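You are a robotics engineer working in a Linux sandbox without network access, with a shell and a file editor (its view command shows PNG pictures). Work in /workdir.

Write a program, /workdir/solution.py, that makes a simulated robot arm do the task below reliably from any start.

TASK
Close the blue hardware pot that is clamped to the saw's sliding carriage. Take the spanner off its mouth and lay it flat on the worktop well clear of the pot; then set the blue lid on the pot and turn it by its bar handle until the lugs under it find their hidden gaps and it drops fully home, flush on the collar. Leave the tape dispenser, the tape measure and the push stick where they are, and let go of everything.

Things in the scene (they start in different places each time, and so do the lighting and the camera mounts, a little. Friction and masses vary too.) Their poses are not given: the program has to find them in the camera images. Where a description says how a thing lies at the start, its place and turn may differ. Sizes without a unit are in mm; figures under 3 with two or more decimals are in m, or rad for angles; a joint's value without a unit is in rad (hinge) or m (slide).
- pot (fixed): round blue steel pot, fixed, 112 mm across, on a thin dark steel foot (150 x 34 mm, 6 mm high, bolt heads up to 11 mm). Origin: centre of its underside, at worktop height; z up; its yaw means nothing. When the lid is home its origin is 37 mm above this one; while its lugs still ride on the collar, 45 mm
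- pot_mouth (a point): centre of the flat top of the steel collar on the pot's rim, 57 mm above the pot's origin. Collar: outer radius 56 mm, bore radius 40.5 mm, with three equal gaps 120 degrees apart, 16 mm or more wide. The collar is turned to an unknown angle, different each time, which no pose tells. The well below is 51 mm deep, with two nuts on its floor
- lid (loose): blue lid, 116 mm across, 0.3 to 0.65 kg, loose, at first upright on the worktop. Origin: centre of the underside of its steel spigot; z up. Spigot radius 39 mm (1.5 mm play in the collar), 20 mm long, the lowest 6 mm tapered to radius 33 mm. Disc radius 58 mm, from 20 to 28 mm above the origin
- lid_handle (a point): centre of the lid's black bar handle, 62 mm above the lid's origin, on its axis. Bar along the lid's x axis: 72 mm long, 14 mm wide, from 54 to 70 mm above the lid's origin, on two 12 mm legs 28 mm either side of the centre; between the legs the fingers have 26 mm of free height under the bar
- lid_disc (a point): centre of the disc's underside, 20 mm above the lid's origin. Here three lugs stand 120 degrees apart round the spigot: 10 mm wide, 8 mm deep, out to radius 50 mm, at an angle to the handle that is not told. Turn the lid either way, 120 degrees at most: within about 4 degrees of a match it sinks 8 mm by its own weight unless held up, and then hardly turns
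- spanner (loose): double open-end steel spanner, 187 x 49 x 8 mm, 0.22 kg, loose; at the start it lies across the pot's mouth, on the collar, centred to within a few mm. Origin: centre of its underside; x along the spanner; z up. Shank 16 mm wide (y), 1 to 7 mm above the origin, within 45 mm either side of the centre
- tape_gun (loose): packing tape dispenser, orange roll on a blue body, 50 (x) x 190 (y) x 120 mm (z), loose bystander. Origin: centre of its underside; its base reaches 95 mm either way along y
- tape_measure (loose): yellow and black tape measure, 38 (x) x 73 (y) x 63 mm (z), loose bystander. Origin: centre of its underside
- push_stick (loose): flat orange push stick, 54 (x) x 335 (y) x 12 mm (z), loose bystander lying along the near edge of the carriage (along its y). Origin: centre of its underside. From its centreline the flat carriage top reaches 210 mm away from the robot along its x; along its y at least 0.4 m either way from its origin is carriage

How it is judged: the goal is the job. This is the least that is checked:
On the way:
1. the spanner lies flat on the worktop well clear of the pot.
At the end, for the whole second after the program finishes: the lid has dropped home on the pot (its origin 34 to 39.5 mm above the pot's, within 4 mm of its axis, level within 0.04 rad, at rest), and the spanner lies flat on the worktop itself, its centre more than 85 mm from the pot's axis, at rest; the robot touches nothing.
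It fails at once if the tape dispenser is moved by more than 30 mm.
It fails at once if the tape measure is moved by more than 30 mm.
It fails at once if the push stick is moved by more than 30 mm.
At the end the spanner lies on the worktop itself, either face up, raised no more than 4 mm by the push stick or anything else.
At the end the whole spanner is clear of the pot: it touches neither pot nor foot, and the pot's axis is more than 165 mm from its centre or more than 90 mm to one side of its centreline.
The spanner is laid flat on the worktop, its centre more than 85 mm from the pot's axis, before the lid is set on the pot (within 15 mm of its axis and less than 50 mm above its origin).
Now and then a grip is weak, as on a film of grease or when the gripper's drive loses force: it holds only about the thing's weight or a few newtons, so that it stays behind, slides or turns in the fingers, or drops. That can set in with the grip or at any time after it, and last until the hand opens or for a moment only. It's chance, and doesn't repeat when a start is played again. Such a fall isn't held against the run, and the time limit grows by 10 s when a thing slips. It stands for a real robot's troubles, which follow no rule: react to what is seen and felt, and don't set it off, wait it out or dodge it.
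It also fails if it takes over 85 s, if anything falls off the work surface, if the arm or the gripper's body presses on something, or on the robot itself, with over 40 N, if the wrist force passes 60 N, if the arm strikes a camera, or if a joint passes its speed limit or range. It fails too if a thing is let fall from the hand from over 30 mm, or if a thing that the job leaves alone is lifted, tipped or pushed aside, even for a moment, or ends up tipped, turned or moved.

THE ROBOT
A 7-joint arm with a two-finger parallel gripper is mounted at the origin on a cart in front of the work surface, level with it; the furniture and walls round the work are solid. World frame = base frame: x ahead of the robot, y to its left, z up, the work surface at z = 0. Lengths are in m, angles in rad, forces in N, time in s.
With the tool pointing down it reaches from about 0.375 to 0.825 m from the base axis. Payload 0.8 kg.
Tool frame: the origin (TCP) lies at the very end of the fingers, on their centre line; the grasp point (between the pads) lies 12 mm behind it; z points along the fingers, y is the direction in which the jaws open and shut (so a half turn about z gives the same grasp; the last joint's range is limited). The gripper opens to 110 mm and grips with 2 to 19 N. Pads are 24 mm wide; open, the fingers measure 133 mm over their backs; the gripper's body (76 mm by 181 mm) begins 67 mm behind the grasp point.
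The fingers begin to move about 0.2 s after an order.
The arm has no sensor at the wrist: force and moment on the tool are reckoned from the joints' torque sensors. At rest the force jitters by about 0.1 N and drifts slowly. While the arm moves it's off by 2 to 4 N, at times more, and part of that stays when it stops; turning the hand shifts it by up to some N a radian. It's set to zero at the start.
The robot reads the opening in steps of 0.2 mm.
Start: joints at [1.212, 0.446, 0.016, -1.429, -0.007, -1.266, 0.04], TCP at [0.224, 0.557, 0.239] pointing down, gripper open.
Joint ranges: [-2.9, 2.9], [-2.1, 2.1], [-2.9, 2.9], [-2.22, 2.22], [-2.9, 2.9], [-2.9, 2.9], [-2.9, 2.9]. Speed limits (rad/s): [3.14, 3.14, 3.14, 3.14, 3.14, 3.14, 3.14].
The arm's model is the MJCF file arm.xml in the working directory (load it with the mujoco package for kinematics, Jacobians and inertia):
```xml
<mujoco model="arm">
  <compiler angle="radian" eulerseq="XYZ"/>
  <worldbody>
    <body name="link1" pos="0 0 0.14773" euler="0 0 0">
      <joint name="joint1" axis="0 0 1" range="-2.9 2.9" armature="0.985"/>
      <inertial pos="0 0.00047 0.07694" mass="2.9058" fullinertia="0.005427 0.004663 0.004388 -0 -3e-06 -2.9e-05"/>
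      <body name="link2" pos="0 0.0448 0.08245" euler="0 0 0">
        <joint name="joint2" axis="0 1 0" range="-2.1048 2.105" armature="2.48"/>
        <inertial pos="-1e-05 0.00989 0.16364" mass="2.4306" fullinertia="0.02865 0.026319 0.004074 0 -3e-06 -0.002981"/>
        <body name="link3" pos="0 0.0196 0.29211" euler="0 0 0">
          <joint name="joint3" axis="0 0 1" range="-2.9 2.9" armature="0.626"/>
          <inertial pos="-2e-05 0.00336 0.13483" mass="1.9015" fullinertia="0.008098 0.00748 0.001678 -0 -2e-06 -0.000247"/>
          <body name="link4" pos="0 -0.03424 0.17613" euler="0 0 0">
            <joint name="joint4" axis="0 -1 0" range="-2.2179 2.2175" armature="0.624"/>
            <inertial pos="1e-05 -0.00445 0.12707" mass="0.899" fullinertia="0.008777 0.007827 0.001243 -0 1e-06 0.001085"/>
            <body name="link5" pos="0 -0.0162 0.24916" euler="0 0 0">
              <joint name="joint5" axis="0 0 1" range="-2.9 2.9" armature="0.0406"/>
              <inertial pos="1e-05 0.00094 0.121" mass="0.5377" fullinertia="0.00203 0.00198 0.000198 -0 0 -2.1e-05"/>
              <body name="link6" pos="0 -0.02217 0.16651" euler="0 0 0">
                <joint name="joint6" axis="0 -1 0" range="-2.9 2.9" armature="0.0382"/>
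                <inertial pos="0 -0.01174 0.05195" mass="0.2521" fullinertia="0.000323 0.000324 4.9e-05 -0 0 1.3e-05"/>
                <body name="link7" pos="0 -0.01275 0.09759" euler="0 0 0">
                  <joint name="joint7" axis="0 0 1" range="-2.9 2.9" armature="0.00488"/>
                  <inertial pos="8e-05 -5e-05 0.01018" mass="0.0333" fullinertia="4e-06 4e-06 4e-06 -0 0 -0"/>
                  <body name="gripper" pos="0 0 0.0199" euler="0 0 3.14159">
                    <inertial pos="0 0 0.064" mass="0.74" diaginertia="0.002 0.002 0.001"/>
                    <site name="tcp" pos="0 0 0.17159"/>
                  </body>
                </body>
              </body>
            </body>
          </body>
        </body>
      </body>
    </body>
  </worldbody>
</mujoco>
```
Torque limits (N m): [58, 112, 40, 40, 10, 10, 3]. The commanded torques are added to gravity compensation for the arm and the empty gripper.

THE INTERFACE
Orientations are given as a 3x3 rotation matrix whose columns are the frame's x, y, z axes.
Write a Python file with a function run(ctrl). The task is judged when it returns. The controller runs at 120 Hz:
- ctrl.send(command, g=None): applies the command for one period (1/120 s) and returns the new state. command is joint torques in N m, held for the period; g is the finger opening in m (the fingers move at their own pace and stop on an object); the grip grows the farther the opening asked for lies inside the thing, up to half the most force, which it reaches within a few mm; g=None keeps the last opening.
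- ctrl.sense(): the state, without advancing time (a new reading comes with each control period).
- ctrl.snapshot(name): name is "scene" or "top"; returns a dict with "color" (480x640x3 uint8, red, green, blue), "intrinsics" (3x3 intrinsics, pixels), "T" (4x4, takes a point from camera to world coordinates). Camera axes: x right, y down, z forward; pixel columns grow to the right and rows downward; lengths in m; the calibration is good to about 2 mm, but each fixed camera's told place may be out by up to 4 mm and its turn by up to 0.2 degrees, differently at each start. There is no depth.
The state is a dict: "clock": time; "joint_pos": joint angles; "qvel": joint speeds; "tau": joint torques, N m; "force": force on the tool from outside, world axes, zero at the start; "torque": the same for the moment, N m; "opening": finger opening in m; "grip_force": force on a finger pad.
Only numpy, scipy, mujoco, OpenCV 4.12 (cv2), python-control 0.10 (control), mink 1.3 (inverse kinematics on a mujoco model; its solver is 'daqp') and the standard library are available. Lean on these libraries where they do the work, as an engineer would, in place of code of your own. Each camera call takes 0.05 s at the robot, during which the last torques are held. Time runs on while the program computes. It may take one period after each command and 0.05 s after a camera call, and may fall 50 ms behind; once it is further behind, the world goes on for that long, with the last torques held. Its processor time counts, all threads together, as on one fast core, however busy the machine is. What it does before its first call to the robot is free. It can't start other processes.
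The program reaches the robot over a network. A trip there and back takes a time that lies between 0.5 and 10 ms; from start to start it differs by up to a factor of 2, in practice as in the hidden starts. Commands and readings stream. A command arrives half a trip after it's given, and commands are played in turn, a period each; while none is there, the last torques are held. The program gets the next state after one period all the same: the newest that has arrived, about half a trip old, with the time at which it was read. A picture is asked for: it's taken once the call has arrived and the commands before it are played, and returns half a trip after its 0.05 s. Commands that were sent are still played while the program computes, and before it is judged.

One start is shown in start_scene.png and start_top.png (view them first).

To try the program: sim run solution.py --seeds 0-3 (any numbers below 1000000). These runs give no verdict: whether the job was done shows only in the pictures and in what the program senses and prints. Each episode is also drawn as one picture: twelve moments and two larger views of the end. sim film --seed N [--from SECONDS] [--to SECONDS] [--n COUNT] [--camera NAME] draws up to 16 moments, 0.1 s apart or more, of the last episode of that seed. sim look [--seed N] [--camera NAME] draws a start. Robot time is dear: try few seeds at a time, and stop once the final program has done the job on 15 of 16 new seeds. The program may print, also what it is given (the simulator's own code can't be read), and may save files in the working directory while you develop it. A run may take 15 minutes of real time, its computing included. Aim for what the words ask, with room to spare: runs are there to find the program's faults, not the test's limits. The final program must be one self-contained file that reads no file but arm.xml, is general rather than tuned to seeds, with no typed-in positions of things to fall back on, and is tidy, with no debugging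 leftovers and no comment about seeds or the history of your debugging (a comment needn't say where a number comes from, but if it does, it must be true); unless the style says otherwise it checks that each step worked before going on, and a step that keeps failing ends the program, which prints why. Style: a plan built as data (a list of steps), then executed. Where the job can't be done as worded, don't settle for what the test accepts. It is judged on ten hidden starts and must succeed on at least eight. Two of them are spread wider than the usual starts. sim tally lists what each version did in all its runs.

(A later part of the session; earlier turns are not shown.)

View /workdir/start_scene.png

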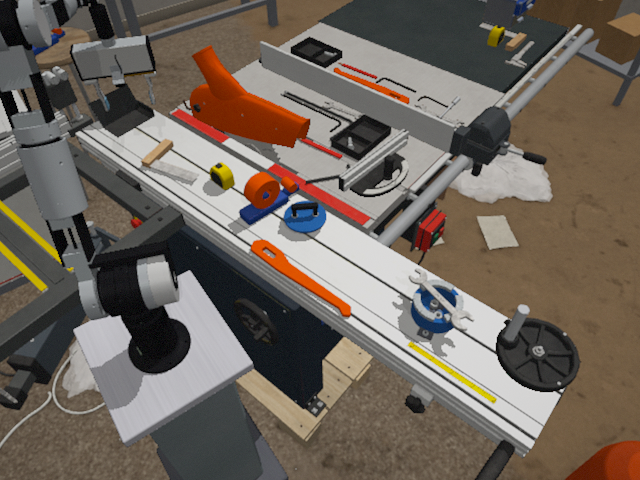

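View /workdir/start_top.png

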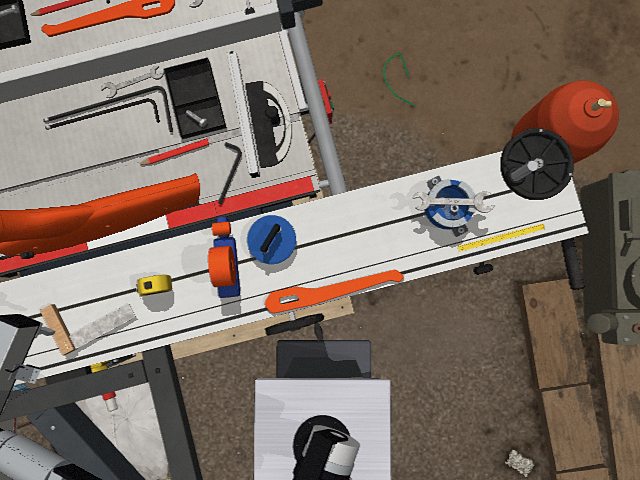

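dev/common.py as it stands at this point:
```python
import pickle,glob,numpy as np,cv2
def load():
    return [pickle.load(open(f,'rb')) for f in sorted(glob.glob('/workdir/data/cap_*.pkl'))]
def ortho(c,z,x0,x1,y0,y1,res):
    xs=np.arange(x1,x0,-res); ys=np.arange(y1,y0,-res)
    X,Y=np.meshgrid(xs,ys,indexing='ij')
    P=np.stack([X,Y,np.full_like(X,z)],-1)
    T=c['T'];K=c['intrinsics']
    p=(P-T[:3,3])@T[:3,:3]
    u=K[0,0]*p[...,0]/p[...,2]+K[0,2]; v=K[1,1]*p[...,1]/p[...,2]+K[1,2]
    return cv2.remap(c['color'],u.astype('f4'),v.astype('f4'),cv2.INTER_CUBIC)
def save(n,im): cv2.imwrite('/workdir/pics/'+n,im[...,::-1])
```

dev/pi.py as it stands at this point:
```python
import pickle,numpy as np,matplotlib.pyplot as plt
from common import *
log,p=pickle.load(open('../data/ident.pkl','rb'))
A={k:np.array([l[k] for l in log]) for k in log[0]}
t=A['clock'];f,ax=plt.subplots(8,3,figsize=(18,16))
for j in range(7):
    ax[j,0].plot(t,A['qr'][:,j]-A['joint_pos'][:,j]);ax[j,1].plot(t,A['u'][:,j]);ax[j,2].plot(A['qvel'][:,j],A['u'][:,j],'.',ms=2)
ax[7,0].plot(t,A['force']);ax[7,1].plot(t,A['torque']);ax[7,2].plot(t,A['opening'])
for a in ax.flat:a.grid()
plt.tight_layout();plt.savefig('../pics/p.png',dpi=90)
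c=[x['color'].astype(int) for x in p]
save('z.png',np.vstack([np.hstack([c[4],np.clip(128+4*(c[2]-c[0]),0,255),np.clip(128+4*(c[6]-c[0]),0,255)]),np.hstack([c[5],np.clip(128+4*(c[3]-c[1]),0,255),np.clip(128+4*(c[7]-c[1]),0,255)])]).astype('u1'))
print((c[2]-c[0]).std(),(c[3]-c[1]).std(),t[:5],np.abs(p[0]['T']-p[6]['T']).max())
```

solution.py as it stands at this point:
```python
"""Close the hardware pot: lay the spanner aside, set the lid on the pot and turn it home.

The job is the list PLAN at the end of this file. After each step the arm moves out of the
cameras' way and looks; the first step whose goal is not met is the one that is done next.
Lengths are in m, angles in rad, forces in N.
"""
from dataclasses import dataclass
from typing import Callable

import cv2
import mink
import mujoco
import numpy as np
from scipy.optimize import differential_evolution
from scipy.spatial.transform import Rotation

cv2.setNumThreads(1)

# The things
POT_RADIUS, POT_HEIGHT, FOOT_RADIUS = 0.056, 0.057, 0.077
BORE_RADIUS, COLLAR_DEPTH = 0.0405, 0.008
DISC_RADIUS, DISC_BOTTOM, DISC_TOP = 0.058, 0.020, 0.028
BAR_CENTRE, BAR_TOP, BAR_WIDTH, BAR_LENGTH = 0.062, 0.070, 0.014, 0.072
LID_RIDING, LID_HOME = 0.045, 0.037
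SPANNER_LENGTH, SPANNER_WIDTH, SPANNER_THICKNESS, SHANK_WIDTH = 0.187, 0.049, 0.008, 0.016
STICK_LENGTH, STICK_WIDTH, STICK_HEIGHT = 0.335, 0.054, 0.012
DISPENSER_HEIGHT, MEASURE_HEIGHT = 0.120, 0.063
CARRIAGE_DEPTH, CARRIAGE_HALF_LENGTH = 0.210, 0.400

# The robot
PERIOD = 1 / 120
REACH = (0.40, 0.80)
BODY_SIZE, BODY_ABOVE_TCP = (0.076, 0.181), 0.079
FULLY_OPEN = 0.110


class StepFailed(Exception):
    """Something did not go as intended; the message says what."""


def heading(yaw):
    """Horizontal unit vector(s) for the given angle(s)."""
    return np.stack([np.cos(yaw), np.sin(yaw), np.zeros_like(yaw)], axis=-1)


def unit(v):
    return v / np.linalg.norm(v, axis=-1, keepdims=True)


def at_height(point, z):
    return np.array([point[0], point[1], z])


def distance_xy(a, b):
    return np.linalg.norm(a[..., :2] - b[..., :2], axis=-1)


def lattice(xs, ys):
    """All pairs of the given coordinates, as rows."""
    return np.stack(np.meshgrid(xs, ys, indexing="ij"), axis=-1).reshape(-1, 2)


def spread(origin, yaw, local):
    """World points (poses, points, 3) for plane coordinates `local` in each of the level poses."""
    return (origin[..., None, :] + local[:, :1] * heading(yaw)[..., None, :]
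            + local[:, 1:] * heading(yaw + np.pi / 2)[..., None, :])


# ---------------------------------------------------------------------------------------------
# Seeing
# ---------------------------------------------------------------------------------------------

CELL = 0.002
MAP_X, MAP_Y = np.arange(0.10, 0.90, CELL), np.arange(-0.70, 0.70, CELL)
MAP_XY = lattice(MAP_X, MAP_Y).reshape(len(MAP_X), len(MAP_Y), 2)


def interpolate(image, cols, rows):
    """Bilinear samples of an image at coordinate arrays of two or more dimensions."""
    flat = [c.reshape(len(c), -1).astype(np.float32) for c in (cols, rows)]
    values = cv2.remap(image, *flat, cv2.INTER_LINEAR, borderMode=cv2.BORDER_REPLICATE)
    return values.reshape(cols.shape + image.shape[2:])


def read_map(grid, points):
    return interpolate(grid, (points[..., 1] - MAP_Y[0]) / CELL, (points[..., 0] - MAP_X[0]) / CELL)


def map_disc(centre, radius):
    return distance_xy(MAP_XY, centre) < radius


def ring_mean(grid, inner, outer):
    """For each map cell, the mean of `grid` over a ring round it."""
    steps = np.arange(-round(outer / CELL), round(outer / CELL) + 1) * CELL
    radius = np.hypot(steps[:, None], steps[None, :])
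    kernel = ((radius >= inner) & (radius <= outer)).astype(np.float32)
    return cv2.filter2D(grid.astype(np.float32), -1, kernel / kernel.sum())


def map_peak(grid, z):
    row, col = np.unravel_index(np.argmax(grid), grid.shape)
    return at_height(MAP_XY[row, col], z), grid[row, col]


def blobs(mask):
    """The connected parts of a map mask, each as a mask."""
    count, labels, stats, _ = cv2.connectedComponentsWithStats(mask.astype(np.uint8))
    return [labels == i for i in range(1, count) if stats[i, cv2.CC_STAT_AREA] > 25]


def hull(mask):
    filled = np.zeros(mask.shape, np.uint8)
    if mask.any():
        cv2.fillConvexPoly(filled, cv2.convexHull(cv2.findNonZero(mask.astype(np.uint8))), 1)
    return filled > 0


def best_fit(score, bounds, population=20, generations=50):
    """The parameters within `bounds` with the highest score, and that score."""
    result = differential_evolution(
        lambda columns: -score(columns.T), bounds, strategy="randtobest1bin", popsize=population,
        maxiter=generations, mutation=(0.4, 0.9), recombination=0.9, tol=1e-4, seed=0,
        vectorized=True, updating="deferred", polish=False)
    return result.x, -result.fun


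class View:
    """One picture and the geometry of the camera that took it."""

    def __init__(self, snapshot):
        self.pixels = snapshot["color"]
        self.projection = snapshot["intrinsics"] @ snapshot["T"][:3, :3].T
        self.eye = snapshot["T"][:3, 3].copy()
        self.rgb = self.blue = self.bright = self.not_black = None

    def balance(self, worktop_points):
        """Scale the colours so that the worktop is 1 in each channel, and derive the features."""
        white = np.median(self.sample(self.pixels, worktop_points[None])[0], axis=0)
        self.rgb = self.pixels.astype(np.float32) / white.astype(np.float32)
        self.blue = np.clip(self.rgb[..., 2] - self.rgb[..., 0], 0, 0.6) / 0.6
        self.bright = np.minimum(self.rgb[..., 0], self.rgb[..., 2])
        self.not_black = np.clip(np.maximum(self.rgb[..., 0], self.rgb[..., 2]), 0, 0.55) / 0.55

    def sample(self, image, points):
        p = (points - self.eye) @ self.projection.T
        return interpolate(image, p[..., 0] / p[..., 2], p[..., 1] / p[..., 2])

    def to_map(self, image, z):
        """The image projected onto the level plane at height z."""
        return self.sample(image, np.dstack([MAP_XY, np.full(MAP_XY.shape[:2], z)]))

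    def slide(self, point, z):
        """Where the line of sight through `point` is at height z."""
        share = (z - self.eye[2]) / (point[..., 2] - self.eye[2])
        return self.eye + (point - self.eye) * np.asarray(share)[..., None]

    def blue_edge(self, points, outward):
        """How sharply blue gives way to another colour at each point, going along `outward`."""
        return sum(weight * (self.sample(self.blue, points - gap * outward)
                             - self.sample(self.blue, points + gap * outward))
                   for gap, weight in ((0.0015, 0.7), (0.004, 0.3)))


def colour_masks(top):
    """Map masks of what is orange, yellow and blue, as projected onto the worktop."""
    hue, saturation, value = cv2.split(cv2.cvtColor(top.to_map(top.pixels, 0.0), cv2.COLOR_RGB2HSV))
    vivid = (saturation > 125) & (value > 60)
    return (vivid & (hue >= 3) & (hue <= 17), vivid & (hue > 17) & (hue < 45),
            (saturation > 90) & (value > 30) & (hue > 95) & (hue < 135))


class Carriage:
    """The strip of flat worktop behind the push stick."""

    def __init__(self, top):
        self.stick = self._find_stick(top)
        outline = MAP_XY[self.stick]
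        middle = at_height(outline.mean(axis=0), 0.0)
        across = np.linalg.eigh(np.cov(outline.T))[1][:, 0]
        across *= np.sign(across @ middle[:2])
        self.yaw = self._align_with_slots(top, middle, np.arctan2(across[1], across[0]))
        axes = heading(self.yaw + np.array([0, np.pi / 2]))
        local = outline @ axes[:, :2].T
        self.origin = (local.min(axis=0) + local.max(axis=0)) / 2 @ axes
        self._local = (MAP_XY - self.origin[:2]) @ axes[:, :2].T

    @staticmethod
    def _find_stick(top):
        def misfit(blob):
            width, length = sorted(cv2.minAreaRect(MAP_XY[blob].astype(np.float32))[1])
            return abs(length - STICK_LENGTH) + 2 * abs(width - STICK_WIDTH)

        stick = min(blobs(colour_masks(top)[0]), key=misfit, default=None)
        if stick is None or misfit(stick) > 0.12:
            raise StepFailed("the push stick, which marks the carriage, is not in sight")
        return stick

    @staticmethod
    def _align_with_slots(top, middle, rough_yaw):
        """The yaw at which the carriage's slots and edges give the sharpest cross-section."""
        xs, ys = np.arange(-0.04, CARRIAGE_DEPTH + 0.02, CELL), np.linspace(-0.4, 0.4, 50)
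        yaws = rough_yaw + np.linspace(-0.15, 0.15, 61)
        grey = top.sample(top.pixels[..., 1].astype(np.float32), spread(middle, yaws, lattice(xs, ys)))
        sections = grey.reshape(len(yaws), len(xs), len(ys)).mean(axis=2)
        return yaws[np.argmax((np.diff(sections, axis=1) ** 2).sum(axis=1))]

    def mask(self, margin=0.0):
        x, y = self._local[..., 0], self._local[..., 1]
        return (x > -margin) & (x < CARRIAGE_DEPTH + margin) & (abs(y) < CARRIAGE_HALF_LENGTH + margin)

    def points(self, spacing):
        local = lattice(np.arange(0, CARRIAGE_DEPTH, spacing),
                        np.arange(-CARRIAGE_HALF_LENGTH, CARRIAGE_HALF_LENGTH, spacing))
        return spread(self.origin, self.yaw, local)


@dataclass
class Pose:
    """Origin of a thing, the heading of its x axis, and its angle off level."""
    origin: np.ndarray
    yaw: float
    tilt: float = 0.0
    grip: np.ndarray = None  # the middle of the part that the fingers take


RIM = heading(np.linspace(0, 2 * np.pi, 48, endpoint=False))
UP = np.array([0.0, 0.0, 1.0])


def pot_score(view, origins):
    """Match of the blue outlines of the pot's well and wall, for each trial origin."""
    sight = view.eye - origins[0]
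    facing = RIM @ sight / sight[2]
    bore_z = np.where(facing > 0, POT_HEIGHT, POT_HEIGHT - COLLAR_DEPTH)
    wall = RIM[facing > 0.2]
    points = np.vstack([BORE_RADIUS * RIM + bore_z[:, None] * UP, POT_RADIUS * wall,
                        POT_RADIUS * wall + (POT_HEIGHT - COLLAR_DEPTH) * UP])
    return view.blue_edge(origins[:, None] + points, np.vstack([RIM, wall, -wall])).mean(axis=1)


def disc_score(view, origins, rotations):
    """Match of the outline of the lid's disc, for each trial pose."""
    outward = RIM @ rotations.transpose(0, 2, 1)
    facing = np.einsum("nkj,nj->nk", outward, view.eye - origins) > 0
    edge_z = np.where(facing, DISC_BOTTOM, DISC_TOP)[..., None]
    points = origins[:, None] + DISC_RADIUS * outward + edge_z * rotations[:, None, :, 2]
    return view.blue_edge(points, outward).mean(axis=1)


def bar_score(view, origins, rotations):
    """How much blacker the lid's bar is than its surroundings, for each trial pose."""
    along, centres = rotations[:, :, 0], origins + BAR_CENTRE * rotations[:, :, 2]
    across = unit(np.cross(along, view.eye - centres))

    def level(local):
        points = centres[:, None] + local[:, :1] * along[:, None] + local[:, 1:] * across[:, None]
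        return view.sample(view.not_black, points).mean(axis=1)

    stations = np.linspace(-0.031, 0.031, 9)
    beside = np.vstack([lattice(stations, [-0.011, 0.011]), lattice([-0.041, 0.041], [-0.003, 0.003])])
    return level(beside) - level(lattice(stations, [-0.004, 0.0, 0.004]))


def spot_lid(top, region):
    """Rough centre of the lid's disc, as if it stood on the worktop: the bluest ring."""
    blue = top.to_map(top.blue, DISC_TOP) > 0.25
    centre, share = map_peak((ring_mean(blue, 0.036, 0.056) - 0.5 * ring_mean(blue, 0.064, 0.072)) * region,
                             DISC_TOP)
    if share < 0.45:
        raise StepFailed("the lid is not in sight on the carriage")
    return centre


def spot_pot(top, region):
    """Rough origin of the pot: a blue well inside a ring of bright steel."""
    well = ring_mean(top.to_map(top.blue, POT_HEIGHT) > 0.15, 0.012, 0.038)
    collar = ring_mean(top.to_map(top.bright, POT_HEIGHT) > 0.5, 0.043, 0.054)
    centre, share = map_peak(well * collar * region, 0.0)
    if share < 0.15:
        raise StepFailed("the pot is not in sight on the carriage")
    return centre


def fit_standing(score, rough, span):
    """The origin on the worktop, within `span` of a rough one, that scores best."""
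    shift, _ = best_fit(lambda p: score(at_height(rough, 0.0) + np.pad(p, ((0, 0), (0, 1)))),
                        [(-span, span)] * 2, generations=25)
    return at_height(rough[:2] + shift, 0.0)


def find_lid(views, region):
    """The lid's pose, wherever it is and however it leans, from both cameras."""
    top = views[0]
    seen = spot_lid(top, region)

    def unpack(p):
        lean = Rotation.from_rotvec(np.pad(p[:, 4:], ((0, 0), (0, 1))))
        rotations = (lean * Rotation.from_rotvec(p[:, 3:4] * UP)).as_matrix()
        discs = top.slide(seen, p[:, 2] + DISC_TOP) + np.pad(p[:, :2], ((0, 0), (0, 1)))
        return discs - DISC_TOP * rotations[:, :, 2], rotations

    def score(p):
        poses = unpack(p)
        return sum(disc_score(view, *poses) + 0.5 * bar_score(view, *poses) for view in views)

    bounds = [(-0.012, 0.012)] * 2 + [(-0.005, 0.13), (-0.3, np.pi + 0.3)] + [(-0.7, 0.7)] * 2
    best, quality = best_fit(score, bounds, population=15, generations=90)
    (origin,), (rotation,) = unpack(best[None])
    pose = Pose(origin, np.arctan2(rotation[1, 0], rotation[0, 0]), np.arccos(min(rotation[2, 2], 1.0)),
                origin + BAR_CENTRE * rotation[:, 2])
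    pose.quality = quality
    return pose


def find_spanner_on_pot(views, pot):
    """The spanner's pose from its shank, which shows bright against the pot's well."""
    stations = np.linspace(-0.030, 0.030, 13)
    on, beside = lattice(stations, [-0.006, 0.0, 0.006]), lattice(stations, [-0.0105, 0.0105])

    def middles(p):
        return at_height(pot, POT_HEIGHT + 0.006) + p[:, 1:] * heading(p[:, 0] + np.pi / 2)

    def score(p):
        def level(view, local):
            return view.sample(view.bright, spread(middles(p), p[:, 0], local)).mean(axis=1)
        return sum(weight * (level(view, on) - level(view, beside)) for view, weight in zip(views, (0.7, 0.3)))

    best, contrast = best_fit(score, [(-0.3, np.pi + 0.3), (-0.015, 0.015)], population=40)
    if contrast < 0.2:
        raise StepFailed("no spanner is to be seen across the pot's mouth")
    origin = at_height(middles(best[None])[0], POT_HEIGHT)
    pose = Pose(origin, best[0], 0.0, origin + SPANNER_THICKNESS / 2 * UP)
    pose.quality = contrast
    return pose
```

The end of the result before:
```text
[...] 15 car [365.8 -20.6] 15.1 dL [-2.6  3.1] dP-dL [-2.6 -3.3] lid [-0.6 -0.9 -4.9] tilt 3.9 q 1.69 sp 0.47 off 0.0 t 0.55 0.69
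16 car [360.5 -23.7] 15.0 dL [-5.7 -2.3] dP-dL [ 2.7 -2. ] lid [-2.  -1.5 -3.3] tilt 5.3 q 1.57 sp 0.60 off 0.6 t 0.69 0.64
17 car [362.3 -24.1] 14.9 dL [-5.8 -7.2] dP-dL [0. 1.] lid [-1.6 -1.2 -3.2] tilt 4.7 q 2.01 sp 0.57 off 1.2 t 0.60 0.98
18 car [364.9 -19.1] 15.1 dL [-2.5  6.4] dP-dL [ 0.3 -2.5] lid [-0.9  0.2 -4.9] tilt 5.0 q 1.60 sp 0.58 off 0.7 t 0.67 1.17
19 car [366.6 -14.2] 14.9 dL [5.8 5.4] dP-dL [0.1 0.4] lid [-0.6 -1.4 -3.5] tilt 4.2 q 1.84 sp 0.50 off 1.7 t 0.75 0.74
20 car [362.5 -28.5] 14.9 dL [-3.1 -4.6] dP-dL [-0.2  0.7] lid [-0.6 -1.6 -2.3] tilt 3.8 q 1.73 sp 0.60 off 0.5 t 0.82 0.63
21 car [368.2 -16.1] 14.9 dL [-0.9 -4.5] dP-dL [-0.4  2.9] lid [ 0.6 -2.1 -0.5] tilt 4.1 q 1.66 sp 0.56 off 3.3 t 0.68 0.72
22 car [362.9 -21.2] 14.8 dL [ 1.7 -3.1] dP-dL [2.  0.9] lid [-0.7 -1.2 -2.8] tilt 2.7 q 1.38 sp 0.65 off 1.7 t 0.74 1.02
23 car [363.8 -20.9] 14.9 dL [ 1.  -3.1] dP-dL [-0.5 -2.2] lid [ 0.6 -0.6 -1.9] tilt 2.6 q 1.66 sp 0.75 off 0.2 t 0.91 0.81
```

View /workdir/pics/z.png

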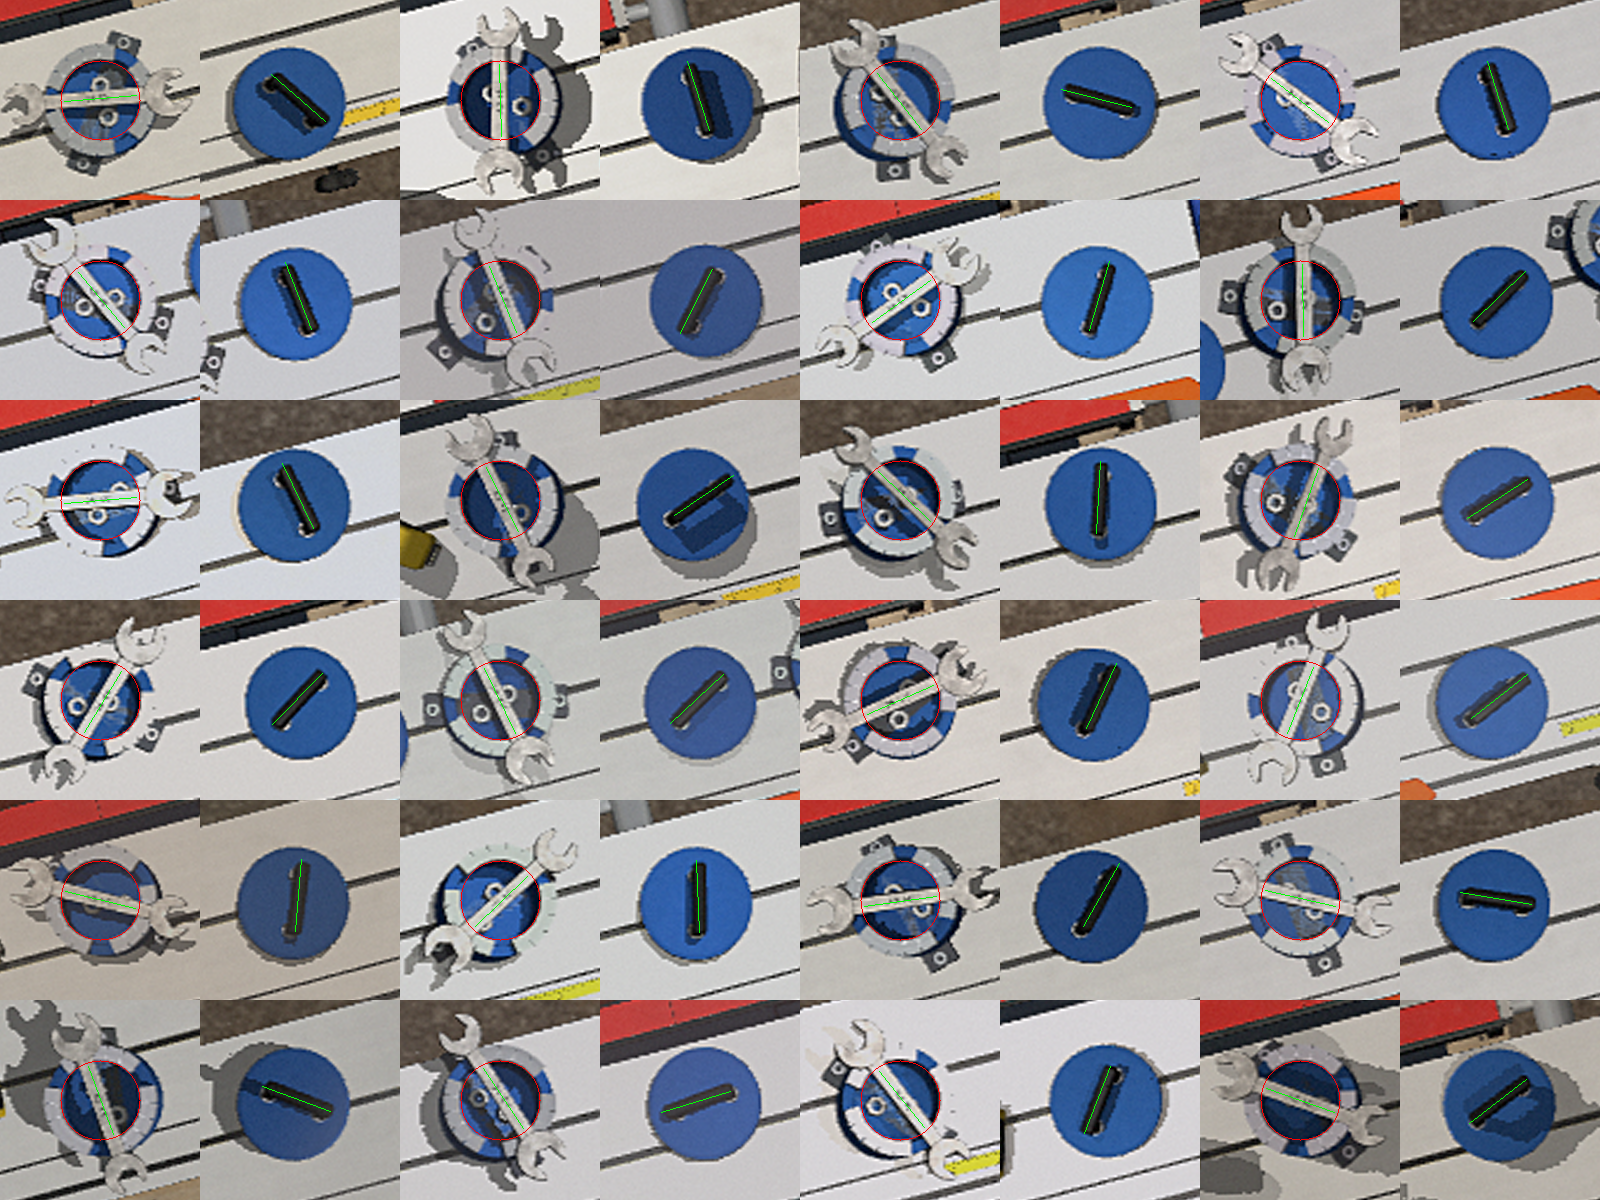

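```bash
cd /workdir/dev; cat > t2.py <<'E'
import sys,time; sys.path.insert(0,'..')
from common import *
from solution import *
import matplotlib.pyplot as plt
D=load()
f,ax=plt.subplots(4,6,figsize=(20,13))
for j,k in enumerate([0,3,6,15,18,20]):
    d=D[k]
    V=[View(d['top']),View(d['scene'])];top=V[0]
    c=Carriage(top)
    for v in V:v.balance(c.points(0.01))
    reg=c.mask(0.03)
    l=spot_lid(top,reg)
    for i,v in enumerate(V):
        L=fit_standing(lambda o:disc_score(v,o,np.tile(np.eye(3),(len(o),1,1))),l,0.02)
        def pr(P):
            p=(P-v.eye)@v.projection.T; return p[...,0]/p[...,2],p[...,1]/p[...,2]
        u,w=pr(L+.028*UP)
        for a,im in((ax[2*i,j],v.pixels),(ax[2*i+1,j],v.blue)):
            a.imshow(im)
            if im is v.blue:
              for z in(.02,.028): a.plot(*pr(L+.058*RIM+z*UP),'r',lw=.6)
            a.set_xlim(u-33,u+33);a.set_ylim(w+33,w-33)
plt.tight_layout();plt.savefig('../pics/p.png',dpi=90)
E
OMP_NUM_THREADS=1 python t2.py
```

View /workdir/pics/p.png

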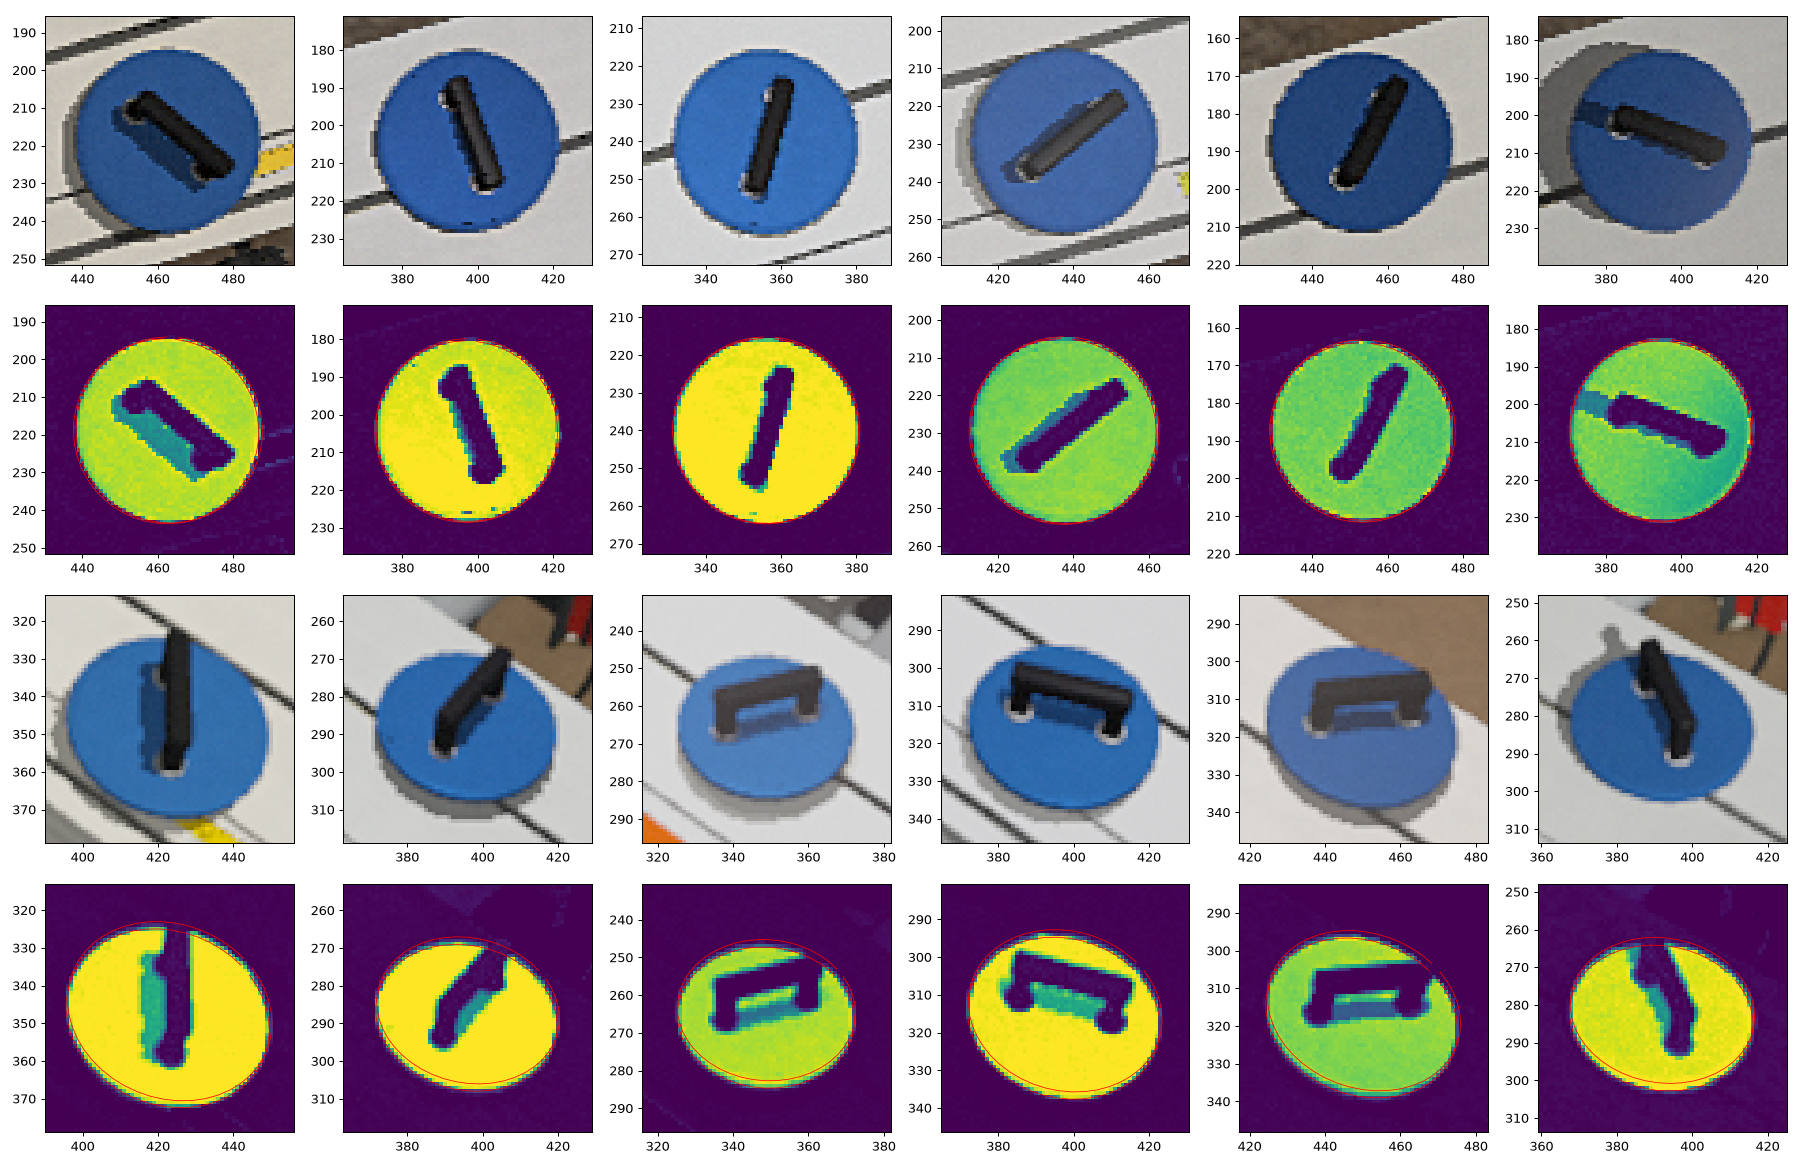

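```bash
cd /workdir/dev; cat > t3.py <<'E'
import sys,time; sys.path.insert(0,'..')
from common import *
from solution import *
np.set_printoptions(precision=1,suppress=True)
R=[]
for k,d in enumerate(load()):
    V=[View(d['top']),View(d['scene'])];top=V[0]
    c=Carriage(top)
    for v in V:v.balance(c.points(0.01))
    reg=c.mask(0.03)
    l=at_height(spot_lid(top,reg),0);row=[]
    for v in V:
        def sc(p):
            o=l+np.pad(p[:,:2],((0,0),(0,1)))
            facing=RIM@(v.eye-l)>0
            z=.024+np.where(facing,-1,1)*p[:,3:4]
            pts=o[:,None]+p[:,2,None,None]*RIM+z[...,None]*UP
            return v.blue_edge(pts,RIM).mean(1)
        b,q=best_fit(sc,[(-.02,.02)]*2+[(.054,.06),(-.002,.006)])
        o=l+np.r_[b[:2],0]
        b2,q=best_fit(lambda p:bar_score(v,o+np.pad(p[:,:2],((0,0),(0,1))),Rotation.from_rotvec(p[:,2:3]*UP).as_matrix()),[(-.008,.008)]*2+[(-.3,3.4)])
        s=unit((v.eye-l)[:2])
        row+=[b[2],b[3],b2[:2]@s,b2[:2]@[-s[1],s[0]]]
    R.append(row)
R=np.array(R)*1e3;print(R.mean(0),R.std(0))
E
OMP_NUM_THREADS=1 python t3.py
```

```text
[57.3  0.8  1.5 -0.3 56.8  1.7  0.7  0. ] [0.2 2.  1.3 1.4 0.3 0.5 1.8 1.5]
```

```bash
cd /workdir; python - <<'E'
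s=open('solution.py').read()
s=s.replace('''DISC_RADIUS, DISC_BOTTOM, DISC_TOP = 0.058, 0.020, 0.028
''','''DISC_RADIUS, DISC_MIDDLE, DISC_TOP = 0.058, 0.024, 0.028
OUTLINE_RADIUS, OUTLINE_HALF_DEPTH = 0.057, 0.0017  # the disc's rounded edge as the cameras see it
''')
s=s.replace('''    edge_z = np.where(facing, DISC_BOTTOM, DISC_TOP)[..., None]
    points = origins[:, None] + DISC_RADIUS * outward''','''    edge_z = DISC_MIDDLE + np.where(facing, -OUTLINE_HALF_DEPTH, OUTLINE_HALF_DEPTH)[..., None]
    points = origins[:, None] + OUTLINE_RADIUS * outward''')
open('solution.py','w').write(s)
E
cd dev; OMP_NUM_THREADS=1 python t1.py; cd ..; python - <<'E'
import mujoco,numpy as np
m=mujoco.MjModel.from_xml_path('arm.xml');d=mujoco.MjData(m)
d.qpos[:]=[1.212,0.446,0.016,-1.429,-0.007,-1.266,0.04];mujoco.mj_forward(m,d)
R=d.site_xmat[0].reshape(3,3);print(d.site_xpos,R,np.arctan2(R[1,0],R[0,0]))
import mink,inspect;print(inspect.signature(mink.solve_ik),inspect.signature(mink.FrameTask),inspect.signature(mink.PostureTask),mujoco.__version__, mujoco.mj_fullM.__doc__)
E
```

```text
0 car [364.5 -16.6] 14.8 dL [-4.5  5. ] dP-dL [-0.6 -3.2] lid [ 1.   0.2 -2.2] tilt 1.1 q 2.16 sp 0.58 off 1.6 t 1.21 1.30
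1 car [370.8 -21.7] 15.0 dL [ 5.4 -3.5] dP-dL [ 0.  -2.3] lid [ 0.2  0.7 -1.3] tilt 0.5 q 1.77 sp 0.64 off 0.3 t 1.06 1.37
2 car [367.  -18.7] 14.8 dL [ 2.9 -2. ] dP-dL [-0.9  1. ] lid [ 0.1 -0.4  0.1] tilt 1.0 q 1.73 sp 0.58 off 1.3 t 1.04 0.80
3 car [366.2 -26.1] 14.9 dL [ 0.2 -2.6] dP-dL [-1.1 -0.2] lid [ 0.8  0.  -0.9] tilt 0.9 q 2.02 sp 0.63 off 0.2 t 0.94 1.13
4 car [364.6 -25. ] 14.8 dL [-1.9  0.4] dP-dL [-0.5 -2.1] lid [ 0.3  0.4 -1.7] tilt 0.8 q 2.16 sp 0.63 off 1.4 t 0.94 1.25
5 car [365.  -21.1] 15.1 dL [-1.5 -4.2] dP-dL [-1.4  1.8] lid [ 0.2 -0.7  0.8] tilt 0.5 q 1.58 sp 0.56 off 2.8 t 0.94 0.66
6 car [361.3 -21.1] 14.8 dL [-1.1  0.4] dP-dL [ 0.2 -2. ] lid [ 0.   0.1 -1.1] tilt 0.8 q 1.98 sp 0.58 off 2.0 t 0.71 0.88
7 car [366.7 -22.6] 15.2 dL [4.1 0.8] dP-dL [-2.2 -0.1] lid [ 0.2 -0.1 -0.8] tilt 0.8 q 1.93 sp 0.66 off 3.0 t 0.91 0.94
8 car [362.4 -23.7] 15.0 dL [-5.7 -1.5] dP-dL [-0.4 -0.9] lid [ 0.3 -0.2 -0.7] tilt 0.8 q 1.70 sp 0.49 off 0.1 t 0.86 1.05
9 car [358.5 -26.2] 15.1 dL [-0.5  0.1] dP-dL [ 0.6 -1.5] lid [ 0.6 -0.1 -1.4] tilt 1.3 q 2.12 sp 0.59 off 2.0 t 0.70 0.85
10 car [371.9 -20.2] 14.9 dL [ 5.6 -3.8] dP-dL [-1.4  0.7] lid [ 0.6 -0.2  0.6] tilt 1.3 q 2.08 sp 0.51 off 6.1 t 0.87 0.91
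11 car [365.9 -22.2] 14.9 dL [-3.  -2.1] dP-dL [-0.8  1. ] lid [ 0.3 -0.3  0.4] tilt 0.5 q 1.56 sp 0.43 off 7.0 t 0.84 0.80
12 car [367.4 -18.3] 14.7 dL [-0.3  5.3] dP-dL [-2.  -1.1] lid [ 0.9  0.1 -1.2] tilt 1.1 q 1.54 sp 0.66 off 3.3 t 0.70 0.78
13 car [367.8 -27. ] 14.9 dL [ 2.1 -0.9] dP-dL [-1.  -0.4] lid [ 0.4  0.2 -0.9] tilt 0.7 q 1.79 sp 0.61 off 0.7 t 0.53 0.68
14 car [362.9 -15.1] 15.2 dL [-1.6  0.5] dP-dL [-1.8 -3.6] lid [ 1.4  0.4 -3. ] tilt 1.2 q 1.70 sp 0.54 off 0.4 t 0.63 0.66
15 car [365.8 -20.6] 15.1 dL [-0.5  4.1] dP-dL [-4.6 -4.3] lid [ 1.1  0.3 -3.8] tilt 0.5 q 1.89 sp 0.48 off 0.4 t 0.53 0.66
16 car [360.5 -23.7] 15.0 dL [-3.9 -0.9] dP-dL [ 0.9 -3.4] lid [ 0.6  0.2 -2.4] tilt 0.6 q 1.73 sp 0.62 off 0.4 t 0.52 0.85
17 car [362.3 -24.1] 14.9 dL [-3.9 -5.6] dP-dL [-1.9 -0.6] lid [ 0.5 -0.1 -1. ] tilt 0.6 q 2.18 sp 0.60 off 1.3 t 0.64 0.92
18 car [364.9 -19.1] 15.1 dL [-0.2  7.7] dP-dL [-2.1 -3.9] lid [ 1.3 -0.1 -2.8] tilt 1.1 q 1.77 sp 0.58 off 1.1 t 0.61 0.71
19 car [366.6 -14.2] 14.9 dL [8.2 6.3] dP-dL [-2.2 -0.5] lid [ 1.  -0.1 -1.8] tilt 1.2 q 2.09 sp 0.53 off 1.4 t 0.51 0.84
20 car [362.5 -28.5] 14.9 dL [-1.8 -3.1] dP-dL [-1.5 -0.8] lid [ 0.7 -0.2 -0.5] tilt 1.5 q 1.86 sp 0.60 off 0.7 t 0.93 1.33
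21 car [368.2 -16.1] 14.9 dL [-0.2 -3.1] dP-dL [-1.   1.5] lid [ 0.7 -0.5  1.2] tilt 1.9 q 1.74 sp 0.57 off 3.3 t 0.97 1.28
22 car [362.9 -21.2] 14.8 dL [ 3.5 -0.5] dP-dL [ 0.2 -1.7] lid [ 0.1  0.7 -1. ] tilt 0.4 q 1.58 sp 0.65 off 1.8 t 0.93 1.31
23 car [363.8 -20.9] 14.9 dL [ 0.8 -3.2] dP-dL [-0.2 -2.1] lid [ 1.   0.4 -1. ] tilt 1.9 q 1.81 sp 0.74 off 0.2 t 0.94 0.87
[[0.22407894 0.5567805  0.23869645]] [[ 3.73020391e-01  9.27823145e-01  8.24605037e-06]
 [ 9.27822924e-01 -3.73020308e-01  6.87015895e-04]
 [ 6.40505192e-04 -2.48620063e-04 -9.99999764e-01]] 1.188533993182132
(configuration: mink.configuration.Configuration, tasks: Sequence[mink.tasks.task.BaseTask], dt: float, solver: str, damping: float = 1e-12, safety_break: bool = False, limits: Optional[Sequence[mink.limits.limit.Limit]] = None, constraints: Optional[Sequence[mink.tasks.task.Task]] = None, **kwargs) -> numpy.ndarray (frame_name: 'str | int', frame_type: 'str', position_cost: 'npt.ArrayLike', orientation_cost: 'npt.ArrayLike', gain: 'float' = 1.0, lm_damping: 'float' = 0.0) (model: 'mujoco.MjModel', cost: 'npt.ArrayLike', gain: 'float' = 1.0, lm_damping: 'float' = 0.0) 3.10.0 mj_fullM(m: mujoco._structs.MjModel, d: mujoco._structs.MjData, dst: typing.Annotated[numpy.typing.NDArray[numpy.float64], "[m, n]", "flags.writeable", "flags.c_contiguous"]) -> None

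Convert sparse inertia matrix into full (i.e. dense) matrix.
```

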